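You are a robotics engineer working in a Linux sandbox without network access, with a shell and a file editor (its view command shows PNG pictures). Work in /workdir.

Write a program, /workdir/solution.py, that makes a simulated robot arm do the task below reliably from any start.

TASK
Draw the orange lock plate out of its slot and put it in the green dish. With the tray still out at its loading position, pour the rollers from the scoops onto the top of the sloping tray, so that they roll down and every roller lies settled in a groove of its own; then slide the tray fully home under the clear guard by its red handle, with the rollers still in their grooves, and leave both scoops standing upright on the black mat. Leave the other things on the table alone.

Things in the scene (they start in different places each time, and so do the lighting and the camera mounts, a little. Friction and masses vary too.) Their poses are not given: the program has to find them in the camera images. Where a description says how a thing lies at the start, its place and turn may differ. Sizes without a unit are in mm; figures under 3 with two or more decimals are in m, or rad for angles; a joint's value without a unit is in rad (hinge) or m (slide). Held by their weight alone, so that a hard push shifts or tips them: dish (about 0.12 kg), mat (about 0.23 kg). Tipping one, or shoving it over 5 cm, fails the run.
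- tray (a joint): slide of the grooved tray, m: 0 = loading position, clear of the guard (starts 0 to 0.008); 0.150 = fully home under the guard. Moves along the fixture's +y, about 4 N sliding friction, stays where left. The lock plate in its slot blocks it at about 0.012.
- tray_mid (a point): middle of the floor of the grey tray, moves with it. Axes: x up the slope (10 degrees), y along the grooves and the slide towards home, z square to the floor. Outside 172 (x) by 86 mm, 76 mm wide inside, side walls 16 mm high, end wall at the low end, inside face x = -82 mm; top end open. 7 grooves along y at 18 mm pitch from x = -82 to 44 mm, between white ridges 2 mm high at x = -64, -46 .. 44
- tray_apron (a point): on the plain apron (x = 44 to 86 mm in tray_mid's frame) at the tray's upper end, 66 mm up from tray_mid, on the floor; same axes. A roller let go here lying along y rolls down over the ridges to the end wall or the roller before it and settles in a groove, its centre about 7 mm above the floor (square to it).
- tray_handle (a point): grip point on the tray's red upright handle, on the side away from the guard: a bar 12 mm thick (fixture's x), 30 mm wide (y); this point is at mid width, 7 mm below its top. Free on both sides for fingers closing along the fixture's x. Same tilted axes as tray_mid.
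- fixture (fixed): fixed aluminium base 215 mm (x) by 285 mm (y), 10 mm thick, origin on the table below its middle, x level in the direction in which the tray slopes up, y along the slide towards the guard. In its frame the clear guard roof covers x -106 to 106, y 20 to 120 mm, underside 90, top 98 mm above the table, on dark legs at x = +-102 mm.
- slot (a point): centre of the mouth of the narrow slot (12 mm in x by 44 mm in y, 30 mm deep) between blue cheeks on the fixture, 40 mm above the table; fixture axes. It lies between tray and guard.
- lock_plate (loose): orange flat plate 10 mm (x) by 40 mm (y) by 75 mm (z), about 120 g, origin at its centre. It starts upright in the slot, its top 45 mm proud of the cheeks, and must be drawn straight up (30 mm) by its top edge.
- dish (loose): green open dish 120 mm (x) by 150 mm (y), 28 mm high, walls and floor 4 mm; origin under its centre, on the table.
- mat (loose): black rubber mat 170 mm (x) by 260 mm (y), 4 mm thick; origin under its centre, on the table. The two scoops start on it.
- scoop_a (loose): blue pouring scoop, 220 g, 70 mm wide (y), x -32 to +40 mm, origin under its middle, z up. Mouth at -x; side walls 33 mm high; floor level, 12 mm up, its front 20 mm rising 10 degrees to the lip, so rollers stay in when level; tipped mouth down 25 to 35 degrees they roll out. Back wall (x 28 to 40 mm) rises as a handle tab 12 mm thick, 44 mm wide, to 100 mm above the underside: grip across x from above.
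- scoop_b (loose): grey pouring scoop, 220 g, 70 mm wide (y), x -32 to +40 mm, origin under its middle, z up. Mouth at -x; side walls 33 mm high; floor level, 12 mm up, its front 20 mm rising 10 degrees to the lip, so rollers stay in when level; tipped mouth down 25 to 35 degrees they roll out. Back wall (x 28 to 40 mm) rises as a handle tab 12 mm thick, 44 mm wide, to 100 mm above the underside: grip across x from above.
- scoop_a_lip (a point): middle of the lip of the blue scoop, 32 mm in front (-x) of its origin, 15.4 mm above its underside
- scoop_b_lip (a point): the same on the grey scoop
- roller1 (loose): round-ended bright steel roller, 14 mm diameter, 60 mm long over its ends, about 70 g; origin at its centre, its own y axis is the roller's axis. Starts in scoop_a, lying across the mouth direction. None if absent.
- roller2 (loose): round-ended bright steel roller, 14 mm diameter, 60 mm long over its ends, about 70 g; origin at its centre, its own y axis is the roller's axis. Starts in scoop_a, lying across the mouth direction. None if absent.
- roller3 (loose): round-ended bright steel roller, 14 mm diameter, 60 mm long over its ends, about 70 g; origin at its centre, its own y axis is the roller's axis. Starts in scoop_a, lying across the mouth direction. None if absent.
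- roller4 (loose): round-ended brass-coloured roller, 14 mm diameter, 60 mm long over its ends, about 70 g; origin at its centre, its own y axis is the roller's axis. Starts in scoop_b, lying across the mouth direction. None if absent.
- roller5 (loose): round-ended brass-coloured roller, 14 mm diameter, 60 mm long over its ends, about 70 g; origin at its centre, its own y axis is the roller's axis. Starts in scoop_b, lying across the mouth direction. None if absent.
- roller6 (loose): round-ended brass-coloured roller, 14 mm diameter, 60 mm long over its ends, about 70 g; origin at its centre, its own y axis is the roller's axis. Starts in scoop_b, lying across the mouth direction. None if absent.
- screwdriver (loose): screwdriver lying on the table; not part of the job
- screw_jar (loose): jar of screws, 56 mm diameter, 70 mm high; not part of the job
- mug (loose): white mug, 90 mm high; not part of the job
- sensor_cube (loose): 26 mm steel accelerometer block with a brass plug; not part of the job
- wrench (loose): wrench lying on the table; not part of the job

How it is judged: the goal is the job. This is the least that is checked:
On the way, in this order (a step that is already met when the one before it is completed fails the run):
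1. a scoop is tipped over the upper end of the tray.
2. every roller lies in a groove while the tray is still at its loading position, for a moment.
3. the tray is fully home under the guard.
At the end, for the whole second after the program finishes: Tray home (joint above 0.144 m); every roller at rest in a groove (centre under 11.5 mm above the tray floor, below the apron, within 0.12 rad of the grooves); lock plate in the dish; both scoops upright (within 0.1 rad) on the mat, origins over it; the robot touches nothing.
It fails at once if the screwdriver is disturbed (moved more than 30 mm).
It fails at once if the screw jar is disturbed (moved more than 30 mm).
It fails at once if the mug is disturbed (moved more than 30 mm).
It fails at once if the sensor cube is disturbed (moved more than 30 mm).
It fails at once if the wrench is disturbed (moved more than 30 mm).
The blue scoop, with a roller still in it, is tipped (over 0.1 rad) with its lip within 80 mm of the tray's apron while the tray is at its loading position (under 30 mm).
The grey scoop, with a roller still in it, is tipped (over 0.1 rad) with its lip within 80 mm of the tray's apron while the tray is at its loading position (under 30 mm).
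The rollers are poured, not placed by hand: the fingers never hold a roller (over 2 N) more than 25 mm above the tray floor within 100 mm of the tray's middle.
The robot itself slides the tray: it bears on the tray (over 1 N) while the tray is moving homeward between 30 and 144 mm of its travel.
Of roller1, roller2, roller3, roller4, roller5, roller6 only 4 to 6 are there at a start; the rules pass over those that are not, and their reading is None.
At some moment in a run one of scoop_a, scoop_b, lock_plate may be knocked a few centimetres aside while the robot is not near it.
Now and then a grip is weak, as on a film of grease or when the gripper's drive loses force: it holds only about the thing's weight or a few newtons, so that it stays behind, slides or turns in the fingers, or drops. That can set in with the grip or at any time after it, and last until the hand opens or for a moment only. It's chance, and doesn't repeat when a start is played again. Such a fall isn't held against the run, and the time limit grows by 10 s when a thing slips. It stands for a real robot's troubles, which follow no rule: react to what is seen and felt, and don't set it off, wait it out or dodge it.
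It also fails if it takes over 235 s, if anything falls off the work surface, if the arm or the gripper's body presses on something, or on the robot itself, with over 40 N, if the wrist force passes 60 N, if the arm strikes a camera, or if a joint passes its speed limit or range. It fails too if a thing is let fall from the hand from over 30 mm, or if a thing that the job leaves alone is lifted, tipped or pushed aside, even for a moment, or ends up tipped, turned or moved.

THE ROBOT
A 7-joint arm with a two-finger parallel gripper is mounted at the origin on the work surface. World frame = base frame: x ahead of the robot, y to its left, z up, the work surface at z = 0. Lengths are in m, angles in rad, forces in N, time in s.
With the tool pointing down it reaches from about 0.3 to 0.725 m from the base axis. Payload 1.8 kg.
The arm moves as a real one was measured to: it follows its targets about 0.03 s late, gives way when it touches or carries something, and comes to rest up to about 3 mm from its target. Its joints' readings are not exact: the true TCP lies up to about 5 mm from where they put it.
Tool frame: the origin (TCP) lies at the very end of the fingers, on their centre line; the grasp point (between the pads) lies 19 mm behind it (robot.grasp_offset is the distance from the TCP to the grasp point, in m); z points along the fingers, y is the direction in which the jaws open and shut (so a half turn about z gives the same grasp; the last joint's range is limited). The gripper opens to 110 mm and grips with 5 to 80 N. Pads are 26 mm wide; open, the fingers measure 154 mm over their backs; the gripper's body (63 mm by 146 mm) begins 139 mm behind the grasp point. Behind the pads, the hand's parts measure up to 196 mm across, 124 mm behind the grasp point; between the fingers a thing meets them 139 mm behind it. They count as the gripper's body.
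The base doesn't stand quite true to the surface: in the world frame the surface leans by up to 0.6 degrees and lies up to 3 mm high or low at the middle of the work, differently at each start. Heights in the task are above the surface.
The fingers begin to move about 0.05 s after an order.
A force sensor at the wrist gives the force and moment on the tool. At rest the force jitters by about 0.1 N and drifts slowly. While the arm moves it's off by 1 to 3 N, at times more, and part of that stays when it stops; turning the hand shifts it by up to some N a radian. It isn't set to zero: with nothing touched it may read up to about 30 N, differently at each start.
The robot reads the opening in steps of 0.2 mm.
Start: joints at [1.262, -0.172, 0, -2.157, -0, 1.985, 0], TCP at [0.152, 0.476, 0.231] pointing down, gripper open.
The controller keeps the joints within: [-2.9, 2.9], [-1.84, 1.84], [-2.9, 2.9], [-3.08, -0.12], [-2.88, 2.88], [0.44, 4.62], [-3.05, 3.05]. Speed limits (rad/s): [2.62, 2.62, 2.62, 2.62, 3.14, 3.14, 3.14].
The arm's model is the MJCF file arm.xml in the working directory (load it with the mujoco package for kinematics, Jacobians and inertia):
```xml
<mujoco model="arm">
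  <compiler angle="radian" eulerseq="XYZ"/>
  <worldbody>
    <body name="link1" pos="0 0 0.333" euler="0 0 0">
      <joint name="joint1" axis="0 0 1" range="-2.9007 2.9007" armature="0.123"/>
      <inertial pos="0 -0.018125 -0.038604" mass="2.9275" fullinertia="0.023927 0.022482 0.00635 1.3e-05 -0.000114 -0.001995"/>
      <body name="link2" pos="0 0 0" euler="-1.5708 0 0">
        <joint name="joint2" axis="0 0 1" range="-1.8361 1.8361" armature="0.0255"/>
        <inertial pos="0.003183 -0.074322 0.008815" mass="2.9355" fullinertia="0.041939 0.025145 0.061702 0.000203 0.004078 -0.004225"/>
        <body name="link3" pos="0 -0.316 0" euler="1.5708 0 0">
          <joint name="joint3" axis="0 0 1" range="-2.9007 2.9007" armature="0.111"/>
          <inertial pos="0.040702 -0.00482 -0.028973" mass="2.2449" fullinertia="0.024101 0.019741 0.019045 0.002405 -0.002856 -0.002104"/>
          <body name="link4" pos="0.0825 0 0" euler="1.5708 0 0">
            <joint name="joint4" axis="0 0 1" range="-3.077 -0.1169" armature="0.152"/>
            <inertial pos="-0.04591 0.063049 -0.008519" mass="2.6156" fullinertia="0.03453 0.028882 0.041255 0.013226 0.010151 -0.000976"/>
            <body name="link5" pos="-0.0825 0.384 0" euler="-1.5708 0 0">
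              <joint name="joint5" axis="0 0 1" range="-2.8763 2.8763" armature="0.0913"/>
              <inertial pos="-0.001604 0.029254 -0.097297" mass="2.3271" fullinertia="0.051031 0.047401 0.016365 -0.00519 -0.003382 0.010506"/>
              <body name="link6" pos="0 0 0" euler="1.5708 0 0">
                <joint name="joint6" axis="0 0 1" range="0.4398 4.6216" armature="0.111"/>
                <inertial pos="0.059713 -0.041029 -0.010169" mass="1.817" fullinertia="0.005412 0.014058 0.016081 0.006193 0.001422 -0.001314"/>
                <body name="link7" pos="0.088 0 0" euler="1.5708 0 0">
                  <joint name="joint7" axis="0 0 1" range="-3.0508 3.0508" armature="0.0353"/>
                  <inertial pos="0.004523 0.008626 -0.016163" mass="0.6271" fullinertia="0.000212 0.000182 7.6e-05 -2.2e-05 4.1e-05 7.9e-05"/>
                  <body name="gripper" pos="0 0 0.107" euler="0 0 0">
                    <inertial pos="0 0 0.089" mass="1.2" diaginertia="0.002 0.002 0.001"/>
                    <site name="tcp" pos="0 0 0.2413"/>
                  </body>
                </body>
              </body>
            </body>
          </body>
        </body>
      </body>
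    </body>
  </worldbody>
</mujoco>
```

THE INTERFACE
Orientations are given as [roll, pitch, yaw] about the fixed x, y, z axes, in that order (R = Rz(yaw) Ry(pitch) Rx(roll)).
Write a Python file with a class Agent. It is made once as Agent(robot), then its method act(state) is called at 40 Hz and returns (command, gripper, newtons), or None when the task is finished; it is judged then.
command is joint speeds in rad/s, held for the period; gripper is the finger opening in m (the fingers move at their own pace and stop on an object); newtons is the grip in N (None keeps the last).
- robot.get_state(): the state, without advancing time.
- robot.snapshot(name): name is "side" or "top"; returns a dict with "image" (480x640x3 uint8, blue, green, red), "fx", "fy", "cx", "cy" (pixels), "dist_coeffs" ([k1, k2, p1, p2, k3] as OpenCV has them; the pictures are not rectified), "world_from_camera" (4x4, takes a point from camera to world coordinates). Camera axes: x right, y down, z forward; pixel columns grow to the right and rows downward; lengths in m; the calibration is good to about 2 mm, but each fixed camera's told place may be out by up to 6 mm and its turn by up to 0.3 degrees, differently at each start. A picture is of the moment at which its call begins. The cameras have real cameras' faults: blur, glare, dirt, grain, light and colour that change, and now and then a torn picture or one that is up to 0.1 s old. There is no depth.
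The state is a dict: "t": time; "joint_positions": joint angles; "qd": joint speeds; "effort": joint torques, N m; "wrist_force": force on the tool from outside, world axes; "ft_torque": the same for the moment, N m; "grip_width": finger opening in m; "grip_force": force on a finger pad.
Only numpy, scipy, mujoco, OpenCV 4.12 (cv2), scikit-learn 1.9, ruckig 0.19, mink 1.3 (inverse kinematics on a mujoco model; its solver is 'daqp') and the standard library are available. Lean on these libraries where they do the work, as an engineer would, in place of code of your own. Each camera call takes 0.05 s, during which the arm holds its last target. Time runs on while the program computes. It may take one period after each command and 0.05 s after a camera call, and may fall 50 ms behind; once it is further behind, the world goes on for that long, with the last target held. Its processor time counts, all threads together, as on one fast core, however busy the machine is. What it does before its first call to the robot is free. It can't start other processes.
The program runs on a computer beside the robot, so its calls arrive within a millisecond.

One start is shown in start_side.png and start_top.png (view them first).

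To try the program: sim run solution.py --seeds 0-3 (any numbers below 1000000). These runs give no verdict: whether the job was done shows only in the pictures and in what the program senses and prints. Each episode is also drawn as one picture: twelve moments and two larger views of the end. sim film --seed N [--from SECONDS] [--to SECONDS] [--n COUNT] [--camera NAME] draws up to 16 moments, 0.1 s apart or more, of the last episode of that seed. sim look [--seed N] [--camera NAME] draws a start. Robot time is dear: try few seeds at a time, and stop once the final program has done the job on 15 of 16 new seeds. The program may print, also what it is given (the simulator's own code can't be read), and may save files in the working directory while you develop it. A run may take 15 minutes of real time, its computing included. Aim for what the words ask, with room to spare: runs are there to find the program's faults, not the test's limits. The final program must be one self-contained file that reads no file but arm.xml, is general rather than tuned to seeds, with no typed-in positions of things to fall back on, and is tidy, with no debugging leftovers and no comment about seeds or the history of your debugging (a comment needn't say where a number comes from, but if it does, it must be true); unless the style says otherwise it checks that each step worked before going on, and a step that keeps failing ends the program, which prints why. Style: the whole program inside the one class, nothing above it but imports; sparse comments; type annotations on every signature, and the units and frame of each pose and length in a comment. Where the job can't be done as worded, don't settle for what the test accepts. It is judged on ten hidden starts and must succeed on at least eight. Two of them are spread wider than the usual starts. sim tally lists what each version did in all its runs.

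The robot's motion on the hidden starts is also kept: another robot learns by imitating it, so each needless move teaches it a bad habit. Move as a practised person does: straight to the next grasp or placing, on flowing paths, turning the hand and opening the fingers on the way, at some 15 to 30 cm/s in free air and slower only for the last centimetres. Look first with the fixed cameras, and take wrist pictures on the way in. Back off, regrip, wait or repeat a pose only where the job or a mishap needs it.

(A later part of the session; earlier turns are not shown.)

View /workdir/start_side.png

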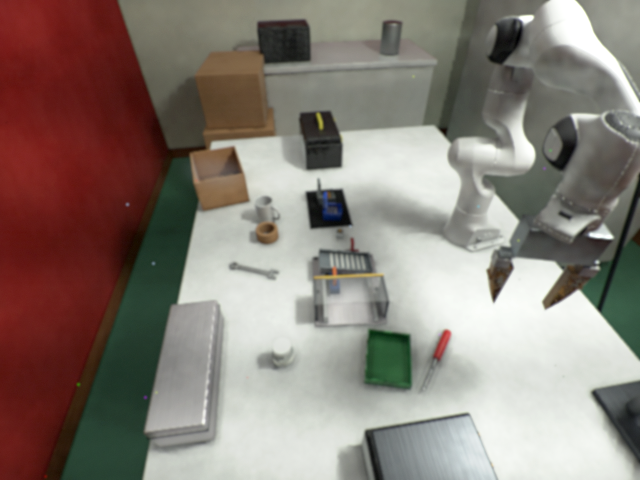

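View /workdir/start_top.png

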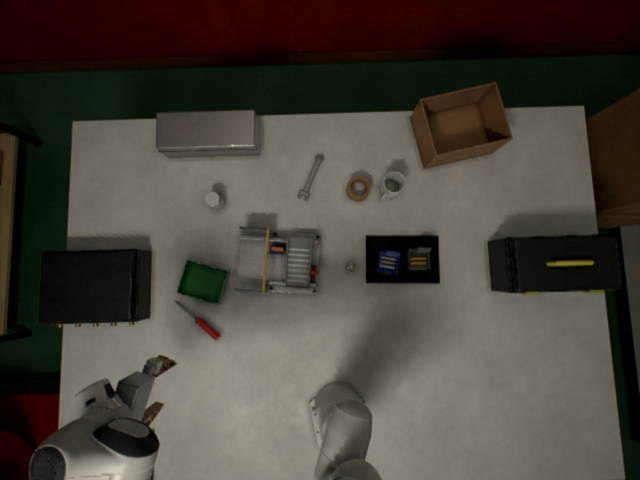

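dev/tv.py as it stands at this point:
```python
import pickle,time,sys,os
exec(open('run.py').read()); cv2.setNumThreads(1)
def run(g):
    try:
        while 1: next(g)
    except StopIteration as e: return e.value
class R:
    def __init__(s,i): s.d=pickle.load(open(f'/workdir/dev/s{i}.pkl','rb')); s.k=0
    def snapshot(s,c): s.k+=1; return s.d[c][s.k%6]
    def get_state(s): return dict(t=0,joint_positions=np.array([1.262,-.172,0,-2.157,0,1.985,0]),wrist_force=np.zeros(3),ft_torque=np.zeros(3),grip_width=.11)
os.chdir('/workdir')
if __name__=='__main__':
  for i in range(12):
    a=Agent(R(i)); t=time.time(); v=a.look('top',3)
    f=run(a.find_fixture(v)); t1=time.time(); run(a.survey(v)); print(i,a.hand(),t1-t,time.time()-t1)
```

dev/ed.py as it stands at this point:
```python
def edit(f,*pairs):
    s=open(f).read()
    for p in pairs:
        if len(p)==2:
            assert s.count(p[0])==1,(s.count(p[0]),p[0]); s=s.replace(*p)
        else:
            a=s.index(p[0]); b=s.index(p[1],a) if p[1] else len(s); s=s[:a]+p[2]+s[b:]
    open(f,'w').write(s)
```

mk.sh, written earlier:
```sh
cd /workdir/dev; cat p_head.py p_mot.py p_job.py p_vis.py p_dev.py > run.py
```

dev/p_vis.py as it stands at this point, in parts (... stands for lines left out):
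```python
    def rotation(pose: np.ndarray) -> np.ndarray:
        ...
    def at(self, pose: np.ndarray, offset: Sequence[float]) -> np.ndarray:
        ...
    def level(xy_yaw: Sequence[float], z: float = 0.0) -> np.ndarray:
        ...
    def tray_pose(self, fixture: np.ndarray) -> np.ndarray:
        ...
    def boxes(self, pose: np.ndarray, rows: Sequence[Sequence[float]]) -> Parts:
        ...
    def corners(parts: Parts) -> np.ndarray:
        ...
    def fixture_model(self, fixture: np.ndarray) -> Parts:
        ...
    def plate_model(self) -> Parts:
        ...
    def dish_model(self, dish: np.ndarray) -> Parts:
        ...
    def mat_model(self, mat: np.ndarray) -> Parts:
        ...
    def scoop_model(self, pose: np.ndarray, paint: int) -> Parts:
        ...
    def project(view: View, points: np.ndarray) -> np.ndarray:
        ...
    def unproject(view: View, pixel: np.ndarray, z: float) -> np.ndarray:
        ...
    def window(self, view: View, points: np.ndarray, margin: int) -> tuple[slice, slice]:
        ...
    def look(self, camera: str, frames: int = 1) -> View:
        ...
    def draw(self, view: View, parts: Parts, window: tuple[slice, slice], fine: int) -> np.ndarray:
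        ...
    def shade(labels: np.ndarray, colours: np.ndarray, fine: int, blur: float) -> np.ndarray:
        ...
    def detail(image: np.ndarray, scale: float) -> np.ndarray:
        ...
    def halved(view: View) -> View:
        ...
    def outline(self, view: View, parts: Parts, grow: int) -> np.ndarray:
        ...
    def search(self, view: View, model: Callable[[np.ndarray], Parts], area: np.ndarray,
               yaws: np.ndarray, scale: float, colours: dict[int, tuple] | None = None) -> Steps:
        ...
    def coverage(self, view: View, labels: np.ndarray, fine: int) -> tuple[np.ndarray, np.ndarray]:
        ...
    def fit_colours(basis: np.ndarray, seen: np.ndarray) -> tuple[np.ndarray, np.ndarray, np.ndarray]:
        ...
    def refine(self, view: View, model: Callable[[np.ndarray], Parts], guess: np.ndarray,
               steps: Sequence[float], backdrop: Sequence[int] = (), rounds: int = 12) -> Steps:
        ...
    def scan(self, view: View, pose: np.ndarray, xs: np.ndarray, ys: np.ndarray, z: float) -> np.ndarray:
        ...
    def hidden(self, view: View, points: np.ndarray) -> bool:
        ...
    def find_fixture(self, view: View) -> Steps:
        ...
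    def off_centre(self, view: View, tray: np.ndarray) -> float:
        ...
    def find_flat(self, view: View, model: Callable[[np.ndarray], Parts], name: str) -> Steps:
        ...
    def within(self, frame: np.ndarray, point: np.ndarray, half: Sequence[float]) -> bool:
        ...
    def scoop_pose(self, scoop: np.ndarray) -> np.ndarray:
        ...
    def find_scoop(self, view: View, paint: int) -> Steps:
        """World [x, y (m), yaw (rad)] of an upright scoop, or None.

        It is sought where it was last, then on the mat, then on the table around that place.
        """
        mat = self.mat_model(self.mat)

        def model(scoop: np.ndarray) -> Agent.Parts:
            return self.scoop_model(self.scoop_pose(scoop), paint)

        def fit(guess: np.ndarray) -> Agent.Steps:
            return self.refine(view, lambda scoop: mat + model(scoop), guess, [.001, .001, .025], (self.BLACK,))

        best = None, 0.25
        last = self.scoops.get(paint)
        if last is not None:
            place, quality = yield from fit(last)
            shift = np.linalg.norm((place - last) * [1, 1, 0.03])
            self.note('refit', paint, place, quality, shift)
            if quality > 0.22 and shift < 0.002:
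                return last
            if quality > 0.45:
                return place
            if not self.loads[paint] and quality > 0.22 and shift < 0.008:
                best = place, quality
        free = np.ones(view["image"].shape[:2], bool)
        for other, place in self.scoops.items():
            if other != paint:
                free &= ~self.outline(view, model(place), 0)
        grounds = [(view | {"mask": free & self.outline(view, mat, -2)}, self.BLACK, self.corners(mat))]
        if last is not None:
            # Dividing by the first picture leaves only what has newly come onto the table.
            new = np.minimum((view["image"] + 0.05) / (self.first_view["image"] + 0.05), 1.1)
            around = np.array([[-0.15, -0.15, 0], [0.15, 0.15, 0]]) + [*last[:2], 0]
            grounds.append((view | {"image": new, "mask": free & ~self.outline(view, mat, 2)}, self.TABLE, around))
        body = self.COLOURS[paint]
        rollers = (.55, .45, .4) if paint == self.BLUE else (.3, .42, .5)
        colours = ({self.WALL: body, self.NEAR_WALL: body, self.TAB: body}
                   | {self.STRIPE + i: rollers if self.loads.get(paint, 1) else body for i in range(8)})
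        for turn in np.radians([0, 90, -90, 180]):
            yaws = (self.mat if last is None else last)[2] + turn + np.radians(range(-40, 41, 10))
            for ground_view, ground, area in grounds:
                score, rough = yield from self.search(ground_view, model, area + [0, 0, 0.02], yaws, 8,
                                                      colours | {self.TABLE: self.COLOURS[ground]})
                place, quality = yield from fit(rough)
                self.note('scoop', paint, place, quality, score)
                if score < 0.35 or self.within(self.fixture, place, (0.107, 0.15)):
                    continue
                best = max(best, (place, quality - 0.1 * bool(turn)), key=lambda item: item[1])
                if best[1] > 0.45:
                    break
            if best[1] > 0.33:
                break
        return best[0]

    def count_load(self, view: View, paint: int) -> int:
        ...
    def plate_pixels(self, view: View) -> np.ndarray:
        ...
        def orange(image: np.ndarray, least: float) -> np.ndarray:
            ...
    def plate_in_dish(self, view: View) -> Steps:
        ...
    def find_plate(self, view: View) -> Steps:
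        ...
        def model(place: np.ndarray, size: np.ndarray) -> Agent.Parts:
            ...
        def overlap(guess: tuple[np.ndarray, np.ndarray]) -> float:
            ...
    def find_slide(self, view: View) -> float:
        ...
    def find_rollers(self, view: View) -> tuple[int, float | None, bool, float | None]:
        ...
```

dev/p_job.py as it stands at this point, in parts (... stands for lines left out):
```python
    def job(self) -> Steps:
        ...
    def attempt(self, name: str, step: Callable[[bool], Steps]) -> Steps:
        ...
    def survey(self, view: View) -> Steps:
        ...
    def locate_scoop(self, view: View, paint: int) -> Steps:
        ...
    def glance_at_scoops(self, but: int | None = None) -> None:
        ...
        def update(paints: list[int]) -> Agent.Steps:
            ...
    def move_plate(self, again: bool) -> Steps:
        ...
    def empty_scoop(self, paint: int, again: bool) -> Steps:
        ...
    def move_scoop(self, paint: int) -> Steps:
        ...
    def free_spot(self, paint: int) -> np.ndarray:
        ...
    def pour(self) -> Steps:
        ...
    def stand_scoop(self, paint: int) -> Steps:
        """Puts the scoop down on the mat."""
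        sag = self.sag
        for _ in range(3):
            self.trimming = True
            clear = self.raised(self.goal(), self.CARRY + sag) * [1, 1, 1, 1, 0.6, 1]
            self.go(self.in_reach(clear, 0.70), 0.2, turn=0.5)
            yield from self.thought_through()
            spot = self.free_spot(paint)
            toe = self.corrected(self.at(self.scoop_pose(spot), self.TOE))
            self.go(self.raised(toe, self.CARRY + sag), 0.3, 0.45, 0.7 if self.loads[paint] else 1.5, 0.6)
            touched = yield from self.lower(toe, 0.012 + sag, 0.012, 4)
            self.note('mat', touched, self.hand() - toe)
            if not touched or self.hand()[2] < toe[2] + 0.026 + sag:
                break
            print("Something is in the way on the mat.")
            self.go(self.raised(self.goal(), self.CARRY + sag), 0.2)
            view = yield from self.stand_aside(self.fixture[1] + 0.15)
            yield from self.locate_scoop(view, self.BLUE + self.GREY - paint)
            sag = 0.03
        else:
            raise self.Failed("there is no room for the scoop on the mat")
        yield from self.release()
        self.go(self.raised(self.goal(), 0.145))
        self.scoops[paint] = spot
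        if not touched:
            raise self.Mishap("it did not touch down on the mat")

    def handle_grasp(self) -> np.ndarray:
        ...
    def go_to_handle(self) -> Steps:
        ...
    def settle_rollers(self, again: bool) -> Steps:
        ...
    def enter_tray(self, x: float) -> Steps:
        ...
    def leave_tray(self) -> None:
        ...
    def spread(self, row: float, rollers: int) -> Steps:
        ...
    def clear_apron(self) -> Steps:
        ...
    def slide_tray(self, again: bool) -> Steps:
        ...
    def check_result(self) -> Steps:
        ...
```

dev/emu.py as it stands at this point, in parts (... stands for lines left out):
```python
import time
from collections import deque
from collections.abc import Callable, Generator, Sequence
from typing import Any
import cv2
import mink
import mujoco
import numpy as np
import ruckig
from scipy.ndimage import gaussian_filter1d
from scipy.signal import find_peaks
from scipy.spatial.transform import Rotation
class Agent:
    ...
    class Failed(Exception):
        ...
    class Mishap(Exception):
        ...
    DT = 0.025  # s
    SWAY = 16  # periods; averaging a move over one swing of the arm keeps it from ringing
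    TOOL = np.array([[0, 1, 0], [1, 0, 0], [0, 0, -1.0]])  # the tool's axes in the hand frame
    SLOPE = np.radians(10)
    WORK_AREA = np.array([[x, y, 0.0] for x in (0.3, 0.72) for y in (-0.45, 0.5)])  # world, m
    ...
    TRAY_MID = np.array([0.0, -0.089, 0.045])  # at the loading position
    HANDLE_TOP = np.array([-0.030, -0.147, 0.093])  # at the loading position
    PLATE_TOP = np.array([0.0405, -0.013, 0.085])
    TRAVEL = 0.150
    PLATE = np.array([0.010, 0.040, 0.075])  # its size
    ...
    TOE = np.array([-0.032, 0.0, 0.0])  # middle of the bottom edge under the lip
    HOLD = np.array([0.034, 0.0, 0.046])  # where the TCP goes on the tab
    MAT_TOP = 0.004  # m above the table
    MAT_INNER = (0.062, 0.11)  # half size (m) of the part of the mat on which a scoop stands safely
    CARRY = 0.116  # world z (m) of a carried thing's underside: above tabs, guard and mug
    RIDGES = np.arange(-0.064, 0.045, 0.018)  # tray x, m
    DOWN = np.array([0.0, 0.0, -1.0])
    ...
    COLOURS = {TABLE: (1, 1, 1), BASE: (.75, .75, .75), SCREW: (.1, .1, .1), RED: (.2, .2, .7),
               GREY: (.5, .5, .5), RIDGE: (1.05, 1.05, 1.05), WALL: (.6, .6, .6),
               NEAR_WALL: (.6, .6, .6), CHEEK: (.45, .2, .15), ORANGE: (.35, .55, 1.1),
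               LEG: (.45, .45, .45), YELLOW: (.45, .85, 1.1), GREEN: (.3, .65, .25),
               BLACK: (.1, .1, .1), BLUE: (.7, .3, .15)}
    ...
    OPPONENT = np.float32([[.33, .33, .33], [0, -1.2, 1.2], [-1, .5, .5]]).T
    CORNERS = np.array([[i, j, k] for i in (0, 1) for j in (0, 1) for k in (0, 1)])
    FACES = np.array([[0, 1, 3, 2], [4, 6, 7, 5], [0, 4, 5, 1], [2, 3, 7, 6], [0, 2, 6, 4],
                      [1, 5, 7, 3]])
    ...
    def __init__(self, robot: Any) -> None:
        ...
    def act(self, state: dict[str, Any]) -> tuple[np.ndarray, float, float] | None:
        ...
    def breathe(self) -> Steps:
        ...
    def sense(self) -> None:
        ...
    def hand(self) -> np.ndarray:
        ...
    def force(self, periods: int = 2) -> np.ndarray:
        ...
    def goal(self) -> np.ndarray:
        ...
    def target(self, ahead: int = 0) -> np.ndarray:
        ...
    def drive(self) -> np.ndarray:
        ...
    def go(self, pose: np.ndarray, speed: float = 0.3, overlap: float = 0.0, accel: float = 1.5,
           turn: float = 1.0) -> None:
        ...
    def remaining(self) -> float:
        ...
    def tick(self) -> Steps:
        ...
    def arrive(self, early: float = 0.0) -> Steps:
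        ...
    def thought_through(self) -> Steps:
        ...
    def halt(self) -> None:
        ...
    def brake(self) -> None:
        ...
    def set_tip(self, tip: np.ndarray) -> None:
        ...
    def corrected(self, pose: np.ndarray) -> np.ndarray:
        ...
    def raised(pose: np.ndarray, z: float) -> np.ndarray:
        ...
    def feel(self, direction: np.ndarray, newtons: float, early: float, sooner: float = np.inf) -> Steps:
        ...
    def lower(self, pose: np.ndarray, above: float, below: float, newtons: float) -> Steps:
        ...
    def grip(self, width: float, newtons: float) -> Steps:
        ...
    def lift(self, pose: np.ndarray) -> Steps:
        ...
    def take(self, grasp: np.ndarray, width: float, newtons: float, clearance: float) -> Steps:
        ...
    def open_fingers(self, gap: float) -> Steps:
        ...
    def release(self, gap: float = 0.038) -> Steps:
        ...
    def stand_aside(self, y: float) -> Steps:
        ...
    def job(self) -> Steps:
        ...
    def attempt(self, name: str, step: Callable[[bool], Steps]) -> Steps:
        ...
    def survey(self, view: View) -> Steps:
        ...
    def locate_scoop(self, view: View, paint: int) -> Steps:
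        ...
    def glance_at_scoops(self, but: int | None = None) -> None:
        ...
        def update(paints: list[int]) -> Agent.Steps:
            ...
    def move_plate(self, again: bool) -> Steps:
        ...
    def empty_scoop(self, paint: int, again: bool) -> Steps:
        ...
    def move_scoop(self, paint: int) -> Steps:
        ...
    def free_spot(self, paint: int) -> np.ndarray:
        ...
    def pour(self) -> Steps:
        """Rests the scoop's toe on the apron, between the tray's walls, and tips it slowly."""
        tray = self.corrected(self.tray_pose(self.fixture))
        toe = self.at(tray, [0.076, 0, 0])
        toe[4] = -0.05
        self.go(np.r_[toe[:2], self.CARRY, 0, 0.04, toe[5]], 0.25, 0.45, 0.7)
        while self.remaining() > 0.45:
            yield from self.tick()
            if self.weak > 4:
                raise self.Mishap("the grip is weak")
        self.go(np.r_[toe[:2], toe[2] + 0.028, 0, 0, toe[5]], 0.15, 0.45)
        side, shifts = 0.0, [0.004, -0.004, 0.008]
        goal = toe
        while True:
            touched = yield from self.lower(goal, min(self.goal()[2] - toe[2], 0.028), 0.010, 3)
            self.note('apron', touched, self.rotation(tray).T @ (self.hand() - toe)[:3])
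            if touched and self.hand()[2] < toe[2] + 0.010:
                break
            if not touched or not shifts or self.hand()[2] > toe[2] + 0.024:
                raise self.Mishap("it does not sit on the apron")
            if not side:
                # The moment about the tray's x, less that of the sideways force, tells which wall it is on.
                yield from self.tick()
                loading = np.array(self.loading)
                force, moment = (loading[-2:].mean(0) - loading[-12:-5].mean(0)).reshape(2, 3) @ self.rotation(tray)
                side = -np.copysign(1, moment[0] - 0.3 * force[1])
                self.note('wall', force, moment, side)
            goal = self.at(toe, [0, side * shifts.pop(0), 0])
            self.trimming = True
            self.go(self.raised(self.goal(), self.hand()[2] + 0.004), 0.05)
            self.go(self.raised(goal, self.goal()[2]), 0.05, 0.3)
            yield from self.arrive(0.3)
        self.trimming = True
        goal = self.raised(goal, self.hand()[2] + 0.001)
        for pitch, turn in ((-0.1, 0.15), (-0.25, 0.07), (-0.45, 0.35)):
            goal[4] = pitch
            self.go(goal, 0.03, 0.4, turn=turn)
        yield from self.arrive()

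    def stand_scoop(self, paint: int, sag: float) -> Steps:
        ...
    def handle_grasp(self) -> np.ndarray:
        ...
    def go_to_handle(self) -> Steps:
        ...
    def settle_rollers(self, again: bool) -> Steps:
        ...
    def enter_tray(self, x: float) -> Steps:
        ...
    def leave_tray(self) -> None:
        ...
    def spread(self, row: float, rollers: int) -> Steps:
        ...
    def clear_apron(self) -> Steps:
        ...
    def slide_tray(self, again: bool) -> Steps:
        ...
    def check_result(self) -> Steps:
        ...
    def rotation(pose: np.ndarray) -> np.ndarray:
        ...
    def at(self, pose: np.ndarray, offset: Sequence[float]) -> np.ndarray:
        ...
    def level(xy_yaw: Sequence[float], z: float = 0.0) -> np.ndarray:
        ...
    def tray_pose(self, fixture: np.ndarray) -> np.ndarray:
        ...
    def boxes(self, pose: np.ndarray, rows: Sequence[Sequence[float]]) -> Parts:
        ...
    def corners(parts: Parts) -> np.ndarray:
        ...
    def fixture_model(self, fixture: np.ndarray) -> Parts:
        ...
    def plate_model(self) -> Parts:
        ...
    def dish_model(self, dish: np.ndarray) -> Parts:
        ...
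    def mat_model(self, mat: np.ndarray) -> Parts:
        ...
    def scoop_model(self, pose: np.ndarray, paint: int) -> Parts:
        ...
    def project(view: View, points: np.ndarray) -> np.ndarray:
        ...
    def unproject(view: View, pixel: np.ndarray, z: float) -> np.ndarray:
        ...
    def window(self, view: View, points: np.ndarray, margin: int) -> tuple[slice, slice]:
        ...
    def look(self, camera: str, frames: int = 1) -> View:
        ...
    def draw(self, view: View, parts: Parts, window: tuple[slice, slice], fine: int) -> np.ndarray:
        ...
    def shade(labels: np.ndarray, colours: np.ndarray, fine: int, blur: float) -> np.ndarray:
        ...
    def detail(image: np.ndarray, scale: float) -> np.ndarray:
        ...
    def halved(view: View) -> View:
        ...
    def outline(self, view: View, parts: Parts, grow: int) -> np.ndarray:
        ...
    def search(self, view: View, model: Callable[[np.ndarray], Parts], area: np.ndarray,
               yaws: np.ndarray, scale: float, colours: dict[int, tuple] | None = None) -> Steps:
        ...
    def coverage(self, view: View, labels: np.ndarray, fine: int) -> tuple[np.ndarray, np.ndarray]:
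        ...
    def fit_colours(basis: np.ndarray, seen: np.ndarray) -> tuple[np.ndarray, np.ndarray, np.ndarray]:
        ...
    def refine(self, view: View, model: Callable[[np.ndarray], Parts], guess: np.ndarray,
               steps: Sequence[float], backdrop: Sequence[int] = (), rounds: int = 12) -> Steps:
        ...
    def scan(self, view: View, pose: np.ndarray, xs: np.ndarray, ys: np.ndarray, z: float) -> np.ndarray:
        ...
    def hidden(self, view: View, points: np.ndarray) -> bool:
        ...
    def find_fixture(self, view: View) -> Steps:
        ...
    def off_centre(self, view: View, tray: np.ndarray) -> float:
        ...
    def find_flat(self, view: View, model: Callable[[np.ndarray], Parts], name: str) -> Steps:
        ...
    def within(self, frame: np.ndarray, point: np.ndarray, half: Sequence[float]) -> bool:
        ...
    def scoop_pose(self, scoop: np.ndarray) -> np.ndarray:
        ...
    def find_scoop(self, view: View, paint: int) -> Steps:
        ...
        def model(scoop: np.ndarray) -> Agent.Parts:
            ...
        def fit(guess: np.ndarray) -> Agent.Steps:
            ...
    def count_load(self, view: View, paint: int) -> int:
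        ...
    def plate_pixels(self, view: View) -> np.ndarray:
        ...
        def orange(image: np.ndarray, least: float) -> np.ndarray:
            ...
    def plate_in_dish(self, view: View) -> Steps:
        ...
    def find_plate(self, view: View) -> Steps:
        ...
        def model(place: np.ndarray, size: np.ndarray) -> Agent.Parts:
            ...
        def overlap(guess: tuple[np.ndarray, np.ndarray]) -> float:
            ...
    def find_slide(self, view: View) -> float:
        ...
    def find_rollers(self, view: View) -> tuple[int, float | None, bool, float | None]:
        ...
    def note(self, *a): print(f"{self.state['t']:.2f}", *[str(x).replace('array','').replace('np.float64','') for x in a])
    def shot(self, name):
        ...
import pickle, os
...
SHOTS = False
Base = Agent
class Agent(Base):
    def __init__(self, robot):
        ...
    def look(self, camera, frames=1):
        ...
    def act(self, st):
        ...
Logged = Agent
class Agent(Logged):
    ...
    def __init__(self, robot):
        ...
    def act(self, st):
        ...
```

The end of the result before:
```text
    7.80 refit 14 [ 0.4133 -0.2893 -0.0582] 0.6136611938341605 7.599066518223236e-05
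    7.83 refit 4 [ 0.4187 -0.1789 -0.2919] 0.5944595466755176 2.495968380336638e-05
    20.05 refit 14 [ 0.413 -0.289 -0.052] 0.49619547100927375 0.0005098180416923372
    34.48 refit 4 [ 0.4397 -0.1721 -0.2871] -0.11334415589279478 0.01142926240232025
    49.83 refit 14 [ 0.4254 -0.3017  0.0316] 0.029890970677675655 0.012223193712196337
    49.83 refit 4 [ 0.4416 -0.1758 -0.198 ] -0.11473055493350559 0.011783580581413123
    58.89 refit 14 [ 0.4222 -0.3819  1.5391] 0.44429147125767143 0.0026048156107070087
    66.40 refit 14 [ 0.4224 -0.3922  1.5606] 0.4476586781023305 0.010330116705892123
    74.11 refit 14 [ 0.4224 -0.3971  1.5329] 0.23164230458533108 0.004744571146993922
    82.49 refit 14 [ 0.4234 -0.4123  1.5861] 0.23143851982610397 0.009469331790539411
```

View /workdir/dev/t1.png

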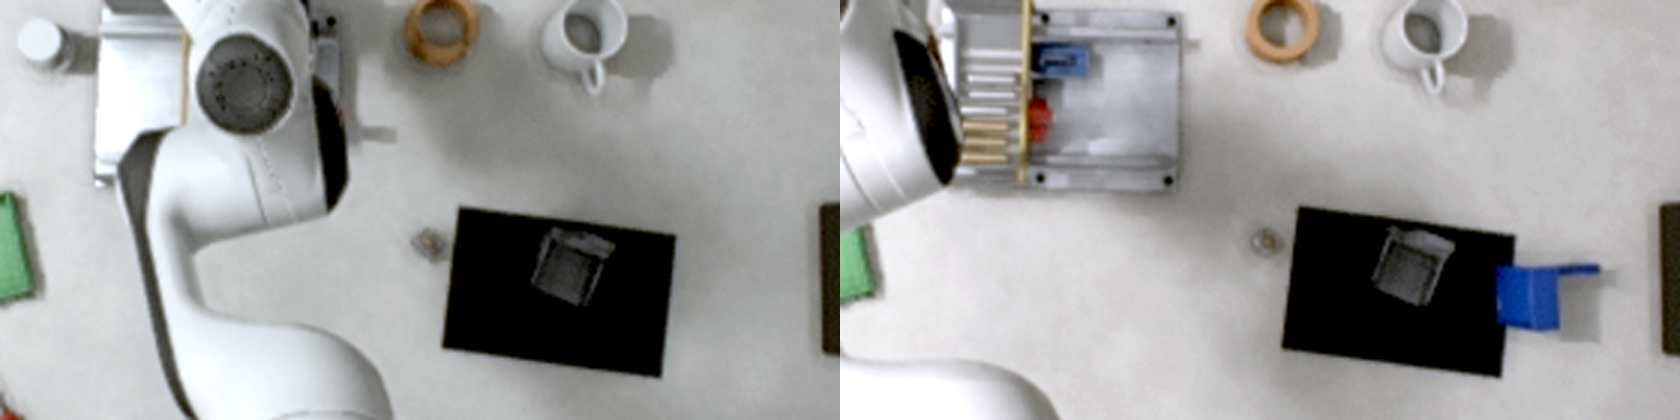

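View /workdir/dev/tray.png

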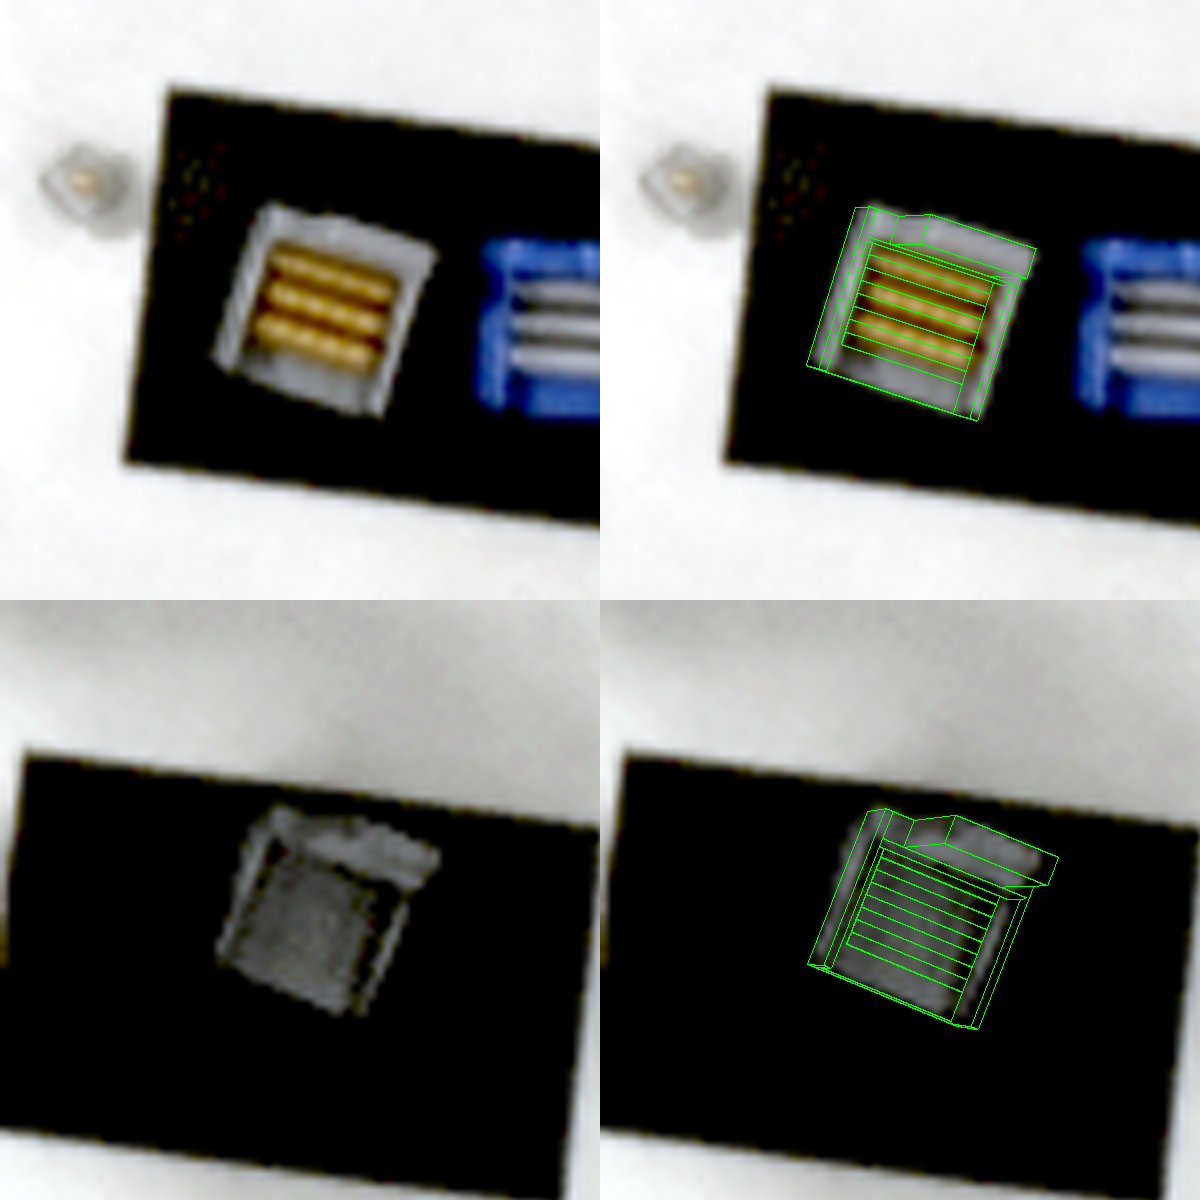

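```bash
cd /workdir/dev; cat > dbg2.py <<'E'
from tv import *
import glob
def m2(self,pose,paint):
    floor=[(self.STRIPE+i,-30,28,-30+7.5*i,-22.5+7.5*i,13,14) for i in range(8)]
    return self.boxes(pose, [(paint, -32, 40, -35, 35, 0, 13)]+floor
                          + [(self.WALL, -32, 28, -35, -32, 0, 33), (self.WALL, 28, 40, -35, 35, 0, 33),
                             (self.NEAR_WALL, -32, 40, 32, 35, 0, 33), (self.TAB, 28, 40, -22, 22, 33, 100)])
a=Agent(R(0)); rng=np.random.default_rng(0)
for f in sorted(glob.glob('dev/log_*.pkl'),key=os.path.getmtime)[-16:]:
    L=pickle.load(open(f,'rb')); V=L['vars']
    if 'home' not in L: continue
    k=[k for k in L['looks'] if k[0]>L['home']+1][0]; v=k[2]|{'image':k[2]['image'].astype(np.float32)}; a.mat=V['mat']; mat=a.mat_model(a.mat)
    for p in (4,14):
        g=V['scoops'][p] if '4449938' not in f or p==14 else np.array([.4465,-.240,-.36]); o=[]
        for m in (Agent.scoop_model,m2):
            r=[run(a.refine(v,lambda s:mat+m(a,a.scoop_pose(s),p),g+d,[.001,.001,.025],(a.BLACK,))) for d in([0,0,0],[.002,.004,.05],[-.002,-.004,-.05])]
            o.append(' '.join(f'({(x[0]-g[0])*1e3:4.1f},{(x[1]-g[1])*1e3:4.1f},{(x[2]-g[2]):5.2f}){q:5.2f}' for x,q in r))
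        print(f[8:-4],f'{p:2}',' | '.join(o))
E
python dbg2.py
```

```text
4721597  4 (-0.0, 0.0,-0.00) 0.23 (-0.7, 4.6,-0.00) 0.30 ( 0.0,-0.0,-0.00) 0.23 | ( 0.4, 0.4, 0.00) 0.28 (-0.3, 4.2,-0.01) 0.33 ( 1.4,-4.4,-0.03) 0.21
4721597 14 (-0.0, 0.0,-0.00) 0.40 (-0.1, 0.1,-0.00) 0.40 (-0.1, 0.0,-0.00) 0.40 | ( 0.4,-0.2,-0.00) 0.40 ( 0.4,-0.2, 0.00) 0.39 ( 0.3,-0.4,-0.00) 0.40
4561198  4 ( 0.0, 0.0,-0.00) 0.49 ( 0.1, 0.0,-0.00) 0.49 (-0.0,-0.0, 0.00) 0.49 | ( 0.4,-0.4, 0.00) 0.47 ( 1.1, 0.2, 0.02) 0.40 ( 0.4,-0.4, 0.00) 0.47
4561198 14 ( 0.0, 0.0,-0.00) 0.59 ( 0.0, 0.1,-0.00) 0.59 ( 0.0,-0.1, 0.00) 0.59 | ( 0.3,-0.4, 0.00) 0.53 ( 0.3,-0.3, 0.00) 0.52 ( 0.2,-0.4, 0.00) 0.53
4358547  4 ( 0.4, 0.7, 0.01) 0.26 ( 0.7, 0.6, 0.02) 0.26 ( 0.4, 0.6, 0.01) 0.26 | ( 0.5, 0.7, 0.01) 0.24 ( 0.5, 0.6, 0.02) 0.24 ( 0.5, 0.6, 0.01) 0.24
4358547 14 ( 2.5,-3.1,-0.27) 0.07 ( 3.4,-0.2, 0.39) 0.12 ( 2.4,-3.9,-0.30) 0.08 | ( 4.1, 0.8,-0.37) 0.14 ( 5.8, 1.3, 0.29) 0.08 ( 5.8,-1.6,-0.48) 0.21
4434582  4 (-0.1, 0.7, 0.01) 0.45 (-0.2, 3.5, 0.00) 0.45 (-0.1, 0.7, 0.01) 0.45 | ( 0.3, 0.1, 0.01) 0.51 ( 0.3, 0.5, 0.00) 0.52 ( 0.3, 0.0, 0.00) 0.52
4434582 14 ( 0.1,-0.2,-0.00) 0.53 ( 0.2,-0.3,-0.00) 0.53 ( 0.1,-0.6,-0.01) 0.53 | ( 0.2,-0.4,-0.01) 0.50 ( 0.2,-0.4,-0.01) 0.50 ( 0.2,-0.7,-0.01) 0.50
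4410011  4 ( 0.0, 0.0,-0.00) 0.62 ( 0.0, 0.0,-0.00) 0.62 (-0.0,-0.0,-0.00) 0.62 | ( 0.1, 0.0,-0.00) 0.65 ( 0.1, 0.0,-0.00) 0.64 ( 0.1,-0.0,-0.00) 0.65
4410011 14 ( 0.0, 0.0,-0.00) 0.66 ( 0.0, 0.1,-0.00) 0.66 ( 0.0, 0.0,-0.00) 0.66 | ( 0.0,-0.0, 0.00) 0.67 ( 0.1,-0.0, 0.00) 0.67 ( 0.0,-0.1, 0.00) 0.67
4659504  4 (-1.8,-2.5, 0.10) 0.36 ( 2.6, 5.9, 0.11) 0.25 (-2.0,-2.6, 0.09) 0.36 | (-23.3,-3.2, 0.07) 0.34 (-23.7, 3.8, 0.07) 0.33 (-23.5,-3.3, 0.06) 0.33
4659504 14 (-0.0, 0.0, 0.00) 0.57 ( 0.0, 0.0, 0.00) 0.57 ( 0.0, 0.0, 0.00) 0.57 | ( 0.2,-0.1, 0.00) 0.59 ( 0.5, 0.0, 0.00) 0.57 ( 0.2,-0.1, 0.00) 0.59
4572225  4 ( 0.2, 0.0, 0.00) 0.46 ( 0.2, 0.7, 0.01) 0.45 ( 0.2,-0.3, 0.01) 0.46 | ( 0.2,-0.4, 0.01) 0.54 ( 1.0,-0.3, 0.01) 0.54 ( 0.9,-0.9, 0.02) 0.53
4572225 14 ( 0.0, 0.0,-0.00) 0.49 ( 0.1, 2.4,-0.01) 0.49 ( 0.1,-0.0,-0.00) 0.50 | ( 0.2,-0.1, 0.00) 0.54 ( 0.2,-0.1,-0.00) 0.54 ( 0.2,-0.5, 0.00) 0.55
4421669  4 ( 0.0, 0.0,-0.00) 0.45 (-0.1, 4.5,-0.01) 0.43 (-0.1,-0.0, 0.00) 0.45 | (-0.0,-0.0, 0.00) 0.55 (-0.3, 2.9,-0.00) 0.51 (-0.3,-0.2, 0.01) 0.54
4421669 14 ( 1.4, 4.3, 0.02)-0.06 ( 4.1, 4.1, 0.04)-0.05 (-2.1,-4.3,-0.02)-0.11 | ( 2.7, 3.8, 0.05)-0.05 ( 4.3, 4.2, 0.05)-0.03 (-2.3,-4.6,-0.01)-0.11
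4556505  4 ( 0.5,-1.3, 0.00) 0.50 (-0.2, 4.4,-0.01) 0.36 ( 0.6,-1.3, 0.00) 0.50 | ( 1.3,-1.3, 0.01) 0.55 ( 0.9, 0.2,-0.01) 0.42 ( 1.3,-1.3, 0.01) 0.55
4556505 14 ( 0.8,-0.8, 0.01) 0.47 ( 0.8,-0.8, 0.01) 0.48 ( 0.8,-0.8, 0.01) 0.47 | ( 1.5,-0.8, 0.01) 0.51 ( 1.6,-0.7, 0.01) 0.51 ( 1.6,-0.8, 0.01) 0.51
4734104  4 ( 0.1,-0.0, 0.00) 0.49 ( 0.2,-0.1, 0.00) 0.50 ( 0.1,-0.0, 0.00) 0.49 | ( 0.1,-0.3, 0.00) 0.47 ( 0.1,-0.3, 0.01) 0.46 ( 0.1,-0.3, 0.01) 0.47
4734104 14 ( 0.0, 0.1,-0.01) 0.49 ( 0.3,-0.1,-0.01) 0.47 (-0.1,-0.0,-0.01) 0.49 | (-0.0, 0.1, 0.01) 0.46 ( 0.5, 0.2, 0.02) 0.44 ( 0.0, 0.1, 0.01) 0.47
4336482  4 ( 1.3,-0.1,-0.00) 0.59 ( 1.3,-0.1,-0.01) 0.59 ( 1.3,-0.2,-0.01) 0.58 | ( 1.4,-0.2,-0.00) 0.58 ( 1.7,-0.1, 0.00) 0.58 ( 1.6,-0.3,-0.00) 0.58
4336482 14 ( 1.4, 0.5, 0.00) 0.58 ( 1.4, 0.6, 0.00) 0.58 ( 1.4, 0.5,-0.00) 0.58 | ( 1.6, 0.5, 0.01) 0.56 ( 1.6, 0.6, 0.01) 0.56 ( 1.6, 0.4, 0.01) 0.56
4692270  4 (-0.1,-0.4,-0.00) 0.56 (-0.1,-0.3,-0.00) 0.56 (-0.2,-0.5,-0.01) 0.57 | ( 0.0,-0.3, 0.00) 0.59 ( 0.0,-0.2, 0.00) 0.59 ( 0.0,-0.5,-0.00) 0.59
4692270 14 (-0.1, 0.0, 0.00) 0.51 ( 0.0, 0.0,-0.00) 0.51 (-1.3, 0.1,-0.00) 0.54 | (-0.0, 0.0, 0.00) 0.51 ( 0.0, 0.0,-0.00) 0.51 (-0.3,-0.1, 0.00) 0.52
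4477110  4 ( 0.0, 0.0, 0.00) 0.47 ( 0.2, 0.1, 0.00) 0.47 ( 0.0, 0.1,-0.00) 0.47 | ( 0.3,-0.2, 0.00) 0.36 ( 1.0,-0.2, 0.00) 0.36 ( 0.5,-0.3, 0.01) 0.36
4477110 14 ( 1.3, 0.1, 0.02) 0.53 ( 1.4, 0.1, 0.02) 0.53 ( 1.2,-0.0, 0.02) 0.52 | ( 1.7,-0.2, 0.01) 0.41 ( 1.9,-0.1, 0.02) 0.40 ( 1.6,-0.4, 0.01) 0.40
4449938  4 ( 1.3, 3.0, 0.00) 0.35 ( 1.2, 3.0, 0.01) 0.35 (-0.8,-3.3,-0.01) 0.28 | ( 0.6, 3.1,-0.00) 0.36 ( 0.7, 3.2, 0.00) 0.36 (-1.0,-2.1,-0.00) 0.30
4449938 14 (-3.9, 4.9,-0.06) 0.30 (-1.0, 5.1, 0.01) 0.23 (-3.8, 5.1,-0.06) 0.29 | ( 0.8, 4.8, 0.04) 0.34 ( 1.3, 4.8, 0.04) 0.34 (-1.3,-4.1, 0.06) 0.24
```

```bash
cd /workdir/dev; python - <<'E'
from ed import edit
edit('p_vis.py',("best = None, 0.25","best = None, 0.17"),
("                best = max(best, (place, quality - 0.1 * bool(turn)), key=lambda item: item[1])\n                if best[1] > 0.45:",
"                quality -= 0.1 * bool(turn) + 0.08 * (ground == self.TABLE)\n                best = max(best, (place, quality), key=lambda item: item[1])\n                if best[1] > 0.4:"),
("best[1] > 0.33","best[1] > 0.25"))
edit('p_job.py',("toe[2] + 0.026 + sag","toe[2] + max(0.026, 0.012 + sag)"))
E
sh mk.sh; cat > scen.txt <<'E'
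{4477110:(2,0.0,1.3), 4692270:(1,0.0,1.2), 4336482:(2,1.3,.075)}
E
cat run.py p_emu.py > emu.py; cd ..; sim run dev/emu.py --seeds 24-27 > dev/out.txt 2>&1; grep -v -e flat -e printed -e drawn -e ' grip ' -e ' sp ' -e ' load '  -e ' fixture ' -e refit dev/out.txt
```

```text
seed 24: ran (51.35 s, 0.85 s of it while the program computed)
  peaks (forces smoothed over 0.04 s; joint_speed as a share of its limit): {'wrist_N': 11.54, 'joint_speed': 0.52}
    id 4449938
    scenario (99, 0, 0)
    2.13 scoop 14 [ 0.4134 -0.2893 -0.0567] 0.6027819495722957 0.808691680431366
    2.33 scoop 4 [ 0.4187 -0.1789 -0.2913] 0.581637188017853 0.7637850046157837
    2.33 loads {14: np.int64(3), 4: np.int64(3)}
    4.53 bias [0.0016 0.     0.    ]
    7.83 dish True [ 0.0005 -0.0006  0.0012 -0.     -0.0008 -0.0003]
    16.58 apron True [-0.0056 -0.0003  0.0072]
    23.56 mat True [ 0.0005  0.0005  0.0004  0.0007 -0.0009  0.0011]
    30.48 apron True [-0.0058 -0.0002  0.0082]
    34.70 scoop 4 [ 0.4475 -0.2373 -0.3485] 0.3198879238817969 0.5364062190055847
    35.05 scoop 4 [ 0.5842 -0.1267  0.1471] 0.05319423777760268 0.6025261282920837
    38.40 mat True [ 0.0007  0.0005 -0.0001  0.0004 -0.0009  0.0007]
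    38.52 peaks [-75.  -61.5 -47.5 -33.5 -19.5  -3.    9.   26.   44. ] 0.5130316
    38.52 rollers 6 6 -0.075 False False
    43.17 spread True -0.04115371592400496
    45.83 peaks [-75.  -57.5 -39.5 -20.5  -3.   14.5  27.   43.5] 0.5351834
    45.83 rollers 6 6 None False False
    48.38 home True 0.1453815929169998 0.14440772098901244
    48.58 orange px 203 [0.0026 0.0035]
    Done.
seed 25: ran (49.98 s, 1.05 s of it while the program computed)
  peaks (forces smoothed over 0.04 s; joint_speed as a share of its limit): {'wrist_N': 7.76, 'joint_speed': 0.56}
    id 4477110
    scenario (2, 0.0, 1.3)
    2.09 scoop 14 [ 0.5789 -0.3619 -0.0214] 0.5000232766426356 0.5442912578582764
    2.32 scoop 4 [ 0.6166 -0.2519  0.0162] 0.41803859406965516 0.5258851647377014
    2.32 loads {14: np.int64(1), 4: np.int64(3)}
    4.67 bias [ 0.0003 -0.      0.    ]
    8.27 dish True [ 0.0006 -0.0002 -0.0006  0.0002 -0.0012  0.0001]
    13.29 WEAK 11.310992985963821 0.011529000000000001
    18.17 apron True [ 0.0002 -0.0002  0.0003]
    24.44 mat True [ 0.0007  0.0005  0.0002  0.0005 -0.0009  0.0001]
    30.87 apron True [-0.     -0.0002 -0.0004]
    37.47 mat True [ 0.0007  0.0005 -0.      0.0005 -0.0009  0.0001]
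    37.59 peaks [-74.  -57.  -43.  -29.   -8.5   8.5  26.5  44. ] 0.35241282
    37.59 rollers 4 4 -0.05699999999999998 False False
    41.74 spread True -0.027069044727822848
    44.37 peaks [-74.5 -56.5 -38.  -19.5  -8.5   9.   26.5  44. ] 0.34593785
    44.37 rollers 4 4 None False False
    46.82 home True 0.14986457524701438 0.1488672764449719
    47.02 orange px 217 [ 0.0012 -0.0001]
    Done.
seed 26: ran (49.45 s, 0.95 s of it while the program computed)
  peaks (forces smoothed over 0.04 s; joint_speed as a share of its limit): {'wrist_N': 10.68, 'joint_speed': 0.7}
    id 4692270
    scenario (1, 0.0, 1.2)
    1.62 scoop 14 [ 0.5706 -0.252  -0.0957] 0.6677825603651717 0.6767223477363586
    1.77 scoop 4 [ 0.5651 -0.1422  0.1779] 0.6546447584305202 0.7072957754135132
    1.77 loads {14: np.int64(3), 4: np.int64(2)}
    3.97 bias [0.0017 0.0001 0.    ]
    4.07 WEAK 8.305969387292862 0.009333000000000001
    8.67 dish True [ 0.0004 -0.0003 -0.0015  0.     -0.0006 -0.0001]
    16.67 apron True [-0.      0.0002  0.    ]
    22.99 mat True [ 0.0005  0.0006 -0.0001  0.0009 -0.0008  0.0009]
    29.49 apron True [ 0.0001  0.     -0.0005]
    36.14 mat True [ 0.0006  0.0006 -0.0001  0.0011 -0.0007  0.0013]
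    36.27 peaks [-76.  -63.5 -49.5 -35.  -21.   -7.    9.   26.5  44.5] 0.46882975
    36.27 rollers 5 5 -0.076 False False
    40.87 spread True -0.041995434329706316
    43.49 peaks [-75.  -58.  -40.  -22.5  -5.   10.   27.   44.5] 0.42691278
    43.49 rollers 5 5 None False False
    46.12 home True 0.14308291088252162 0.14231449051784784
    46.39 orange px 198 [0.0046 0.0039]
    47.74 scoop 14 [ 0.5111 -0.2754 -0.3533] 0.5927422243458709 0.649121105670929
    Done.
seed 27: ran (62.03 s, 0.76 s of it while the program computed)
  peaks (forces smoothed over 0.04 s; joint_speed as a share of its limit): {'wrist_N': 12.47, 'joint_speed': 0.63}
    id 4336482
    scenario (2, 1.3, 0.075)
    1.68 scoop 14 [ 0.5665 -0.381   0.1127] 0.5514942199948945 0.6885464191436768
    1.96 scoop 4 [ 0.5205 -0.2549  0.1671] 0.6035480263362282 0.6948891282081604
    1.96 loads {14: np.int64(3), 4: np.int64(2)}
    4.58 bias [-0.0084  0.0006  0.    ]
    7.68 dish True [ 0.0003 -0.0005  0.0011 -0.0001 -0.0008 -0.0002]
    13.48 WEAK 11.346120983362198 0.011529000000000001
    15.63 apron True [ 0.0028 -0.0002  0.0152]
    19.61 mat True [ 0.0002  0.0002  0.0123  0.0002 -0.0004  0.0002]
    Scoop: it has slid in the fingers.
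    29.76 apron True [ 0.0007 -0.0002  0.0029]
    36.18 mat True [ 0.0006  0.0003  0.0001  0.0001 -0.0008  0.0001]
    42.61 apron True [ 0.0007 -0.0003  0.003 ]
    49.41 mat True [ 0.0006  0.0004 -0.0001  0.0004 -0.0006  0.    ]
    49.53 peaks [-74.  -60.5 -46.  -32.  -17.5   9.   27.   45. ] 0.56228065
    49.53 rollers 5 5 -0.074 False False
    53.76 spread True -0.04630229903677919
    56.38 peaks [-74.  -56.5 -38.  -19.5  -1.    9.5  26.5  44.5] 0.6237665
    56.38 rollers 5 5 None False False
    58.78 home True 0.14239950180167987 0.14183654869003437
    59.01 orange px 226 [-0.0029  0.0029]
    Done.
4 run
```

```bash
cd /workdir/dev; sed 's/toe = self.at(tray, \[0.076, 0, 0\])/toe = self.at(tray, [0.076 if all(self.loads.values()) else 0.060, 0, 0])/; s/(-0.25, 0.07), (-0.45, 0.35)/(-0.25, 0.07), (-0.45, 0.35)/' run.py > emu.py; cd ..;  sim run dev/emu.py --seeds 25,23 > dev/out.txt 2>&1; grep -v -e flat -e printed -e drawn -e '[0-9] grip ' -e ' sp ' -e ' load '  -e ' fixture ' -e refit dev/out.txt
```

```text
seed 25: ran (47.55 s, 0.38 s of it while the program computed)
  peaks (forces smoothed over 0.04 s; joint_speed as a share of its limit): {'wrist_N': 7.57, 'joint_speed': 0.56}
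    id 4477110
    1.39 scoop 14 [ 0.5789 -0.3619 -0.0214] 0.5000232766426356 0.5442912578582764
    1.57 scoop 4 [ 0.6166 -0.2519  0.0162] 0.41803859406965516 0.5258851647377014
    1.57 loads {14: np.int64(1), 4: np.int64(3)}
    4.02 bias [ 0.0003 -0.      0.    ]
    7.62 dish True [ 0.0006 -0.0002 -0.0006  0.0002 -0.0012  0.0001]
    15.87 apron True [ 0.0001 -0.0002  0.0006]
    22.14 mat True [ 0.0007  0.0005  0.0003  0.0005 -0.001   0.0001]
    28.47 apron True [ 0.0003 -0.0003  0.0018]
    35.09 mat True [ 0.0006  0.0005 -0.0001  0.0005 -0.0008  0.0001]
    35.22 peaks [-74.5 -60.5 -46.5 -32.5  -9.    9.   26.5  44. ] 0.35402894
    35.22 rollers 4 4 -0.0745 False False
    39.34 spread True -0.04528788702581288
    41.97 peaks [-74.5 -57.  -38.5 -19.5  -8.5   9.   26.5  44. ] 0.3554082
    41.97 rollers 4 4 None False False
    44.42 home True 0.14988039029560063 0.1488672764449719
    44.62 orange px 217 [ 0.0009 -0.0002]
    Done.
seed 23: ran (49.03 s, 0.41 s of it while the program computed)
  peaks (forces smoothed over 0.04 s; joint_speed as a share of its limit): {'wrist_N': 9.88, 'joint_speed': 0.72}
    id 4490177
    1.46 scoop 14 [ 0.4767 -0.2631 -0.193 ] 0.5937515570168399 0.7934055924415588
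    1.71 scoop 4 [ 0.4753 -0.3806  0.1893] 0.526299288008111 0.5825604200363159
    1.71 loads {14: np.int64(2), 4: np.int64(2)}
    4.06 bias [-0.0034  0.0005  0.    ]
    7.21 dish True [ 0.0004 -0.0003 -0.0013 -0.     -0.0009 -0.0001]
    13.38 WEAK 27.079814672470093 0.010614
    16.11 apron True [ 0.0005 -0.0002  0.0033]
    22.66 mat True [ 0.0005  0.0006  0.0045  0.0006 -0.0005  0.    ]
    29.46 apron True [ 0.0007 -0.0001  0.0013]
    36.41 mat True [ 0.0006  0.0002  0.0006  0.0001 -0.0007  0.0001]
    36.53 peaks [-74.5 -61.  -47.  -32.5  -8.5   9.   27.   45. ] 0.48011398
    36.53 rollers 4 4 -0.0745 False False
    40.88 spread True -0.04561422719366338
    43.51 peaks [-73.5 -56.  -38.  -20.5  -7.5   9.5  27.5  45. ] 0.4674275
    43.51 rollers 4 4 None False False
    45.91 home True 0.14456773406089332 0.14416477451066254
    46.16 orange px 175 [-0.0277 -0.0431]
    Done.
2 run
```

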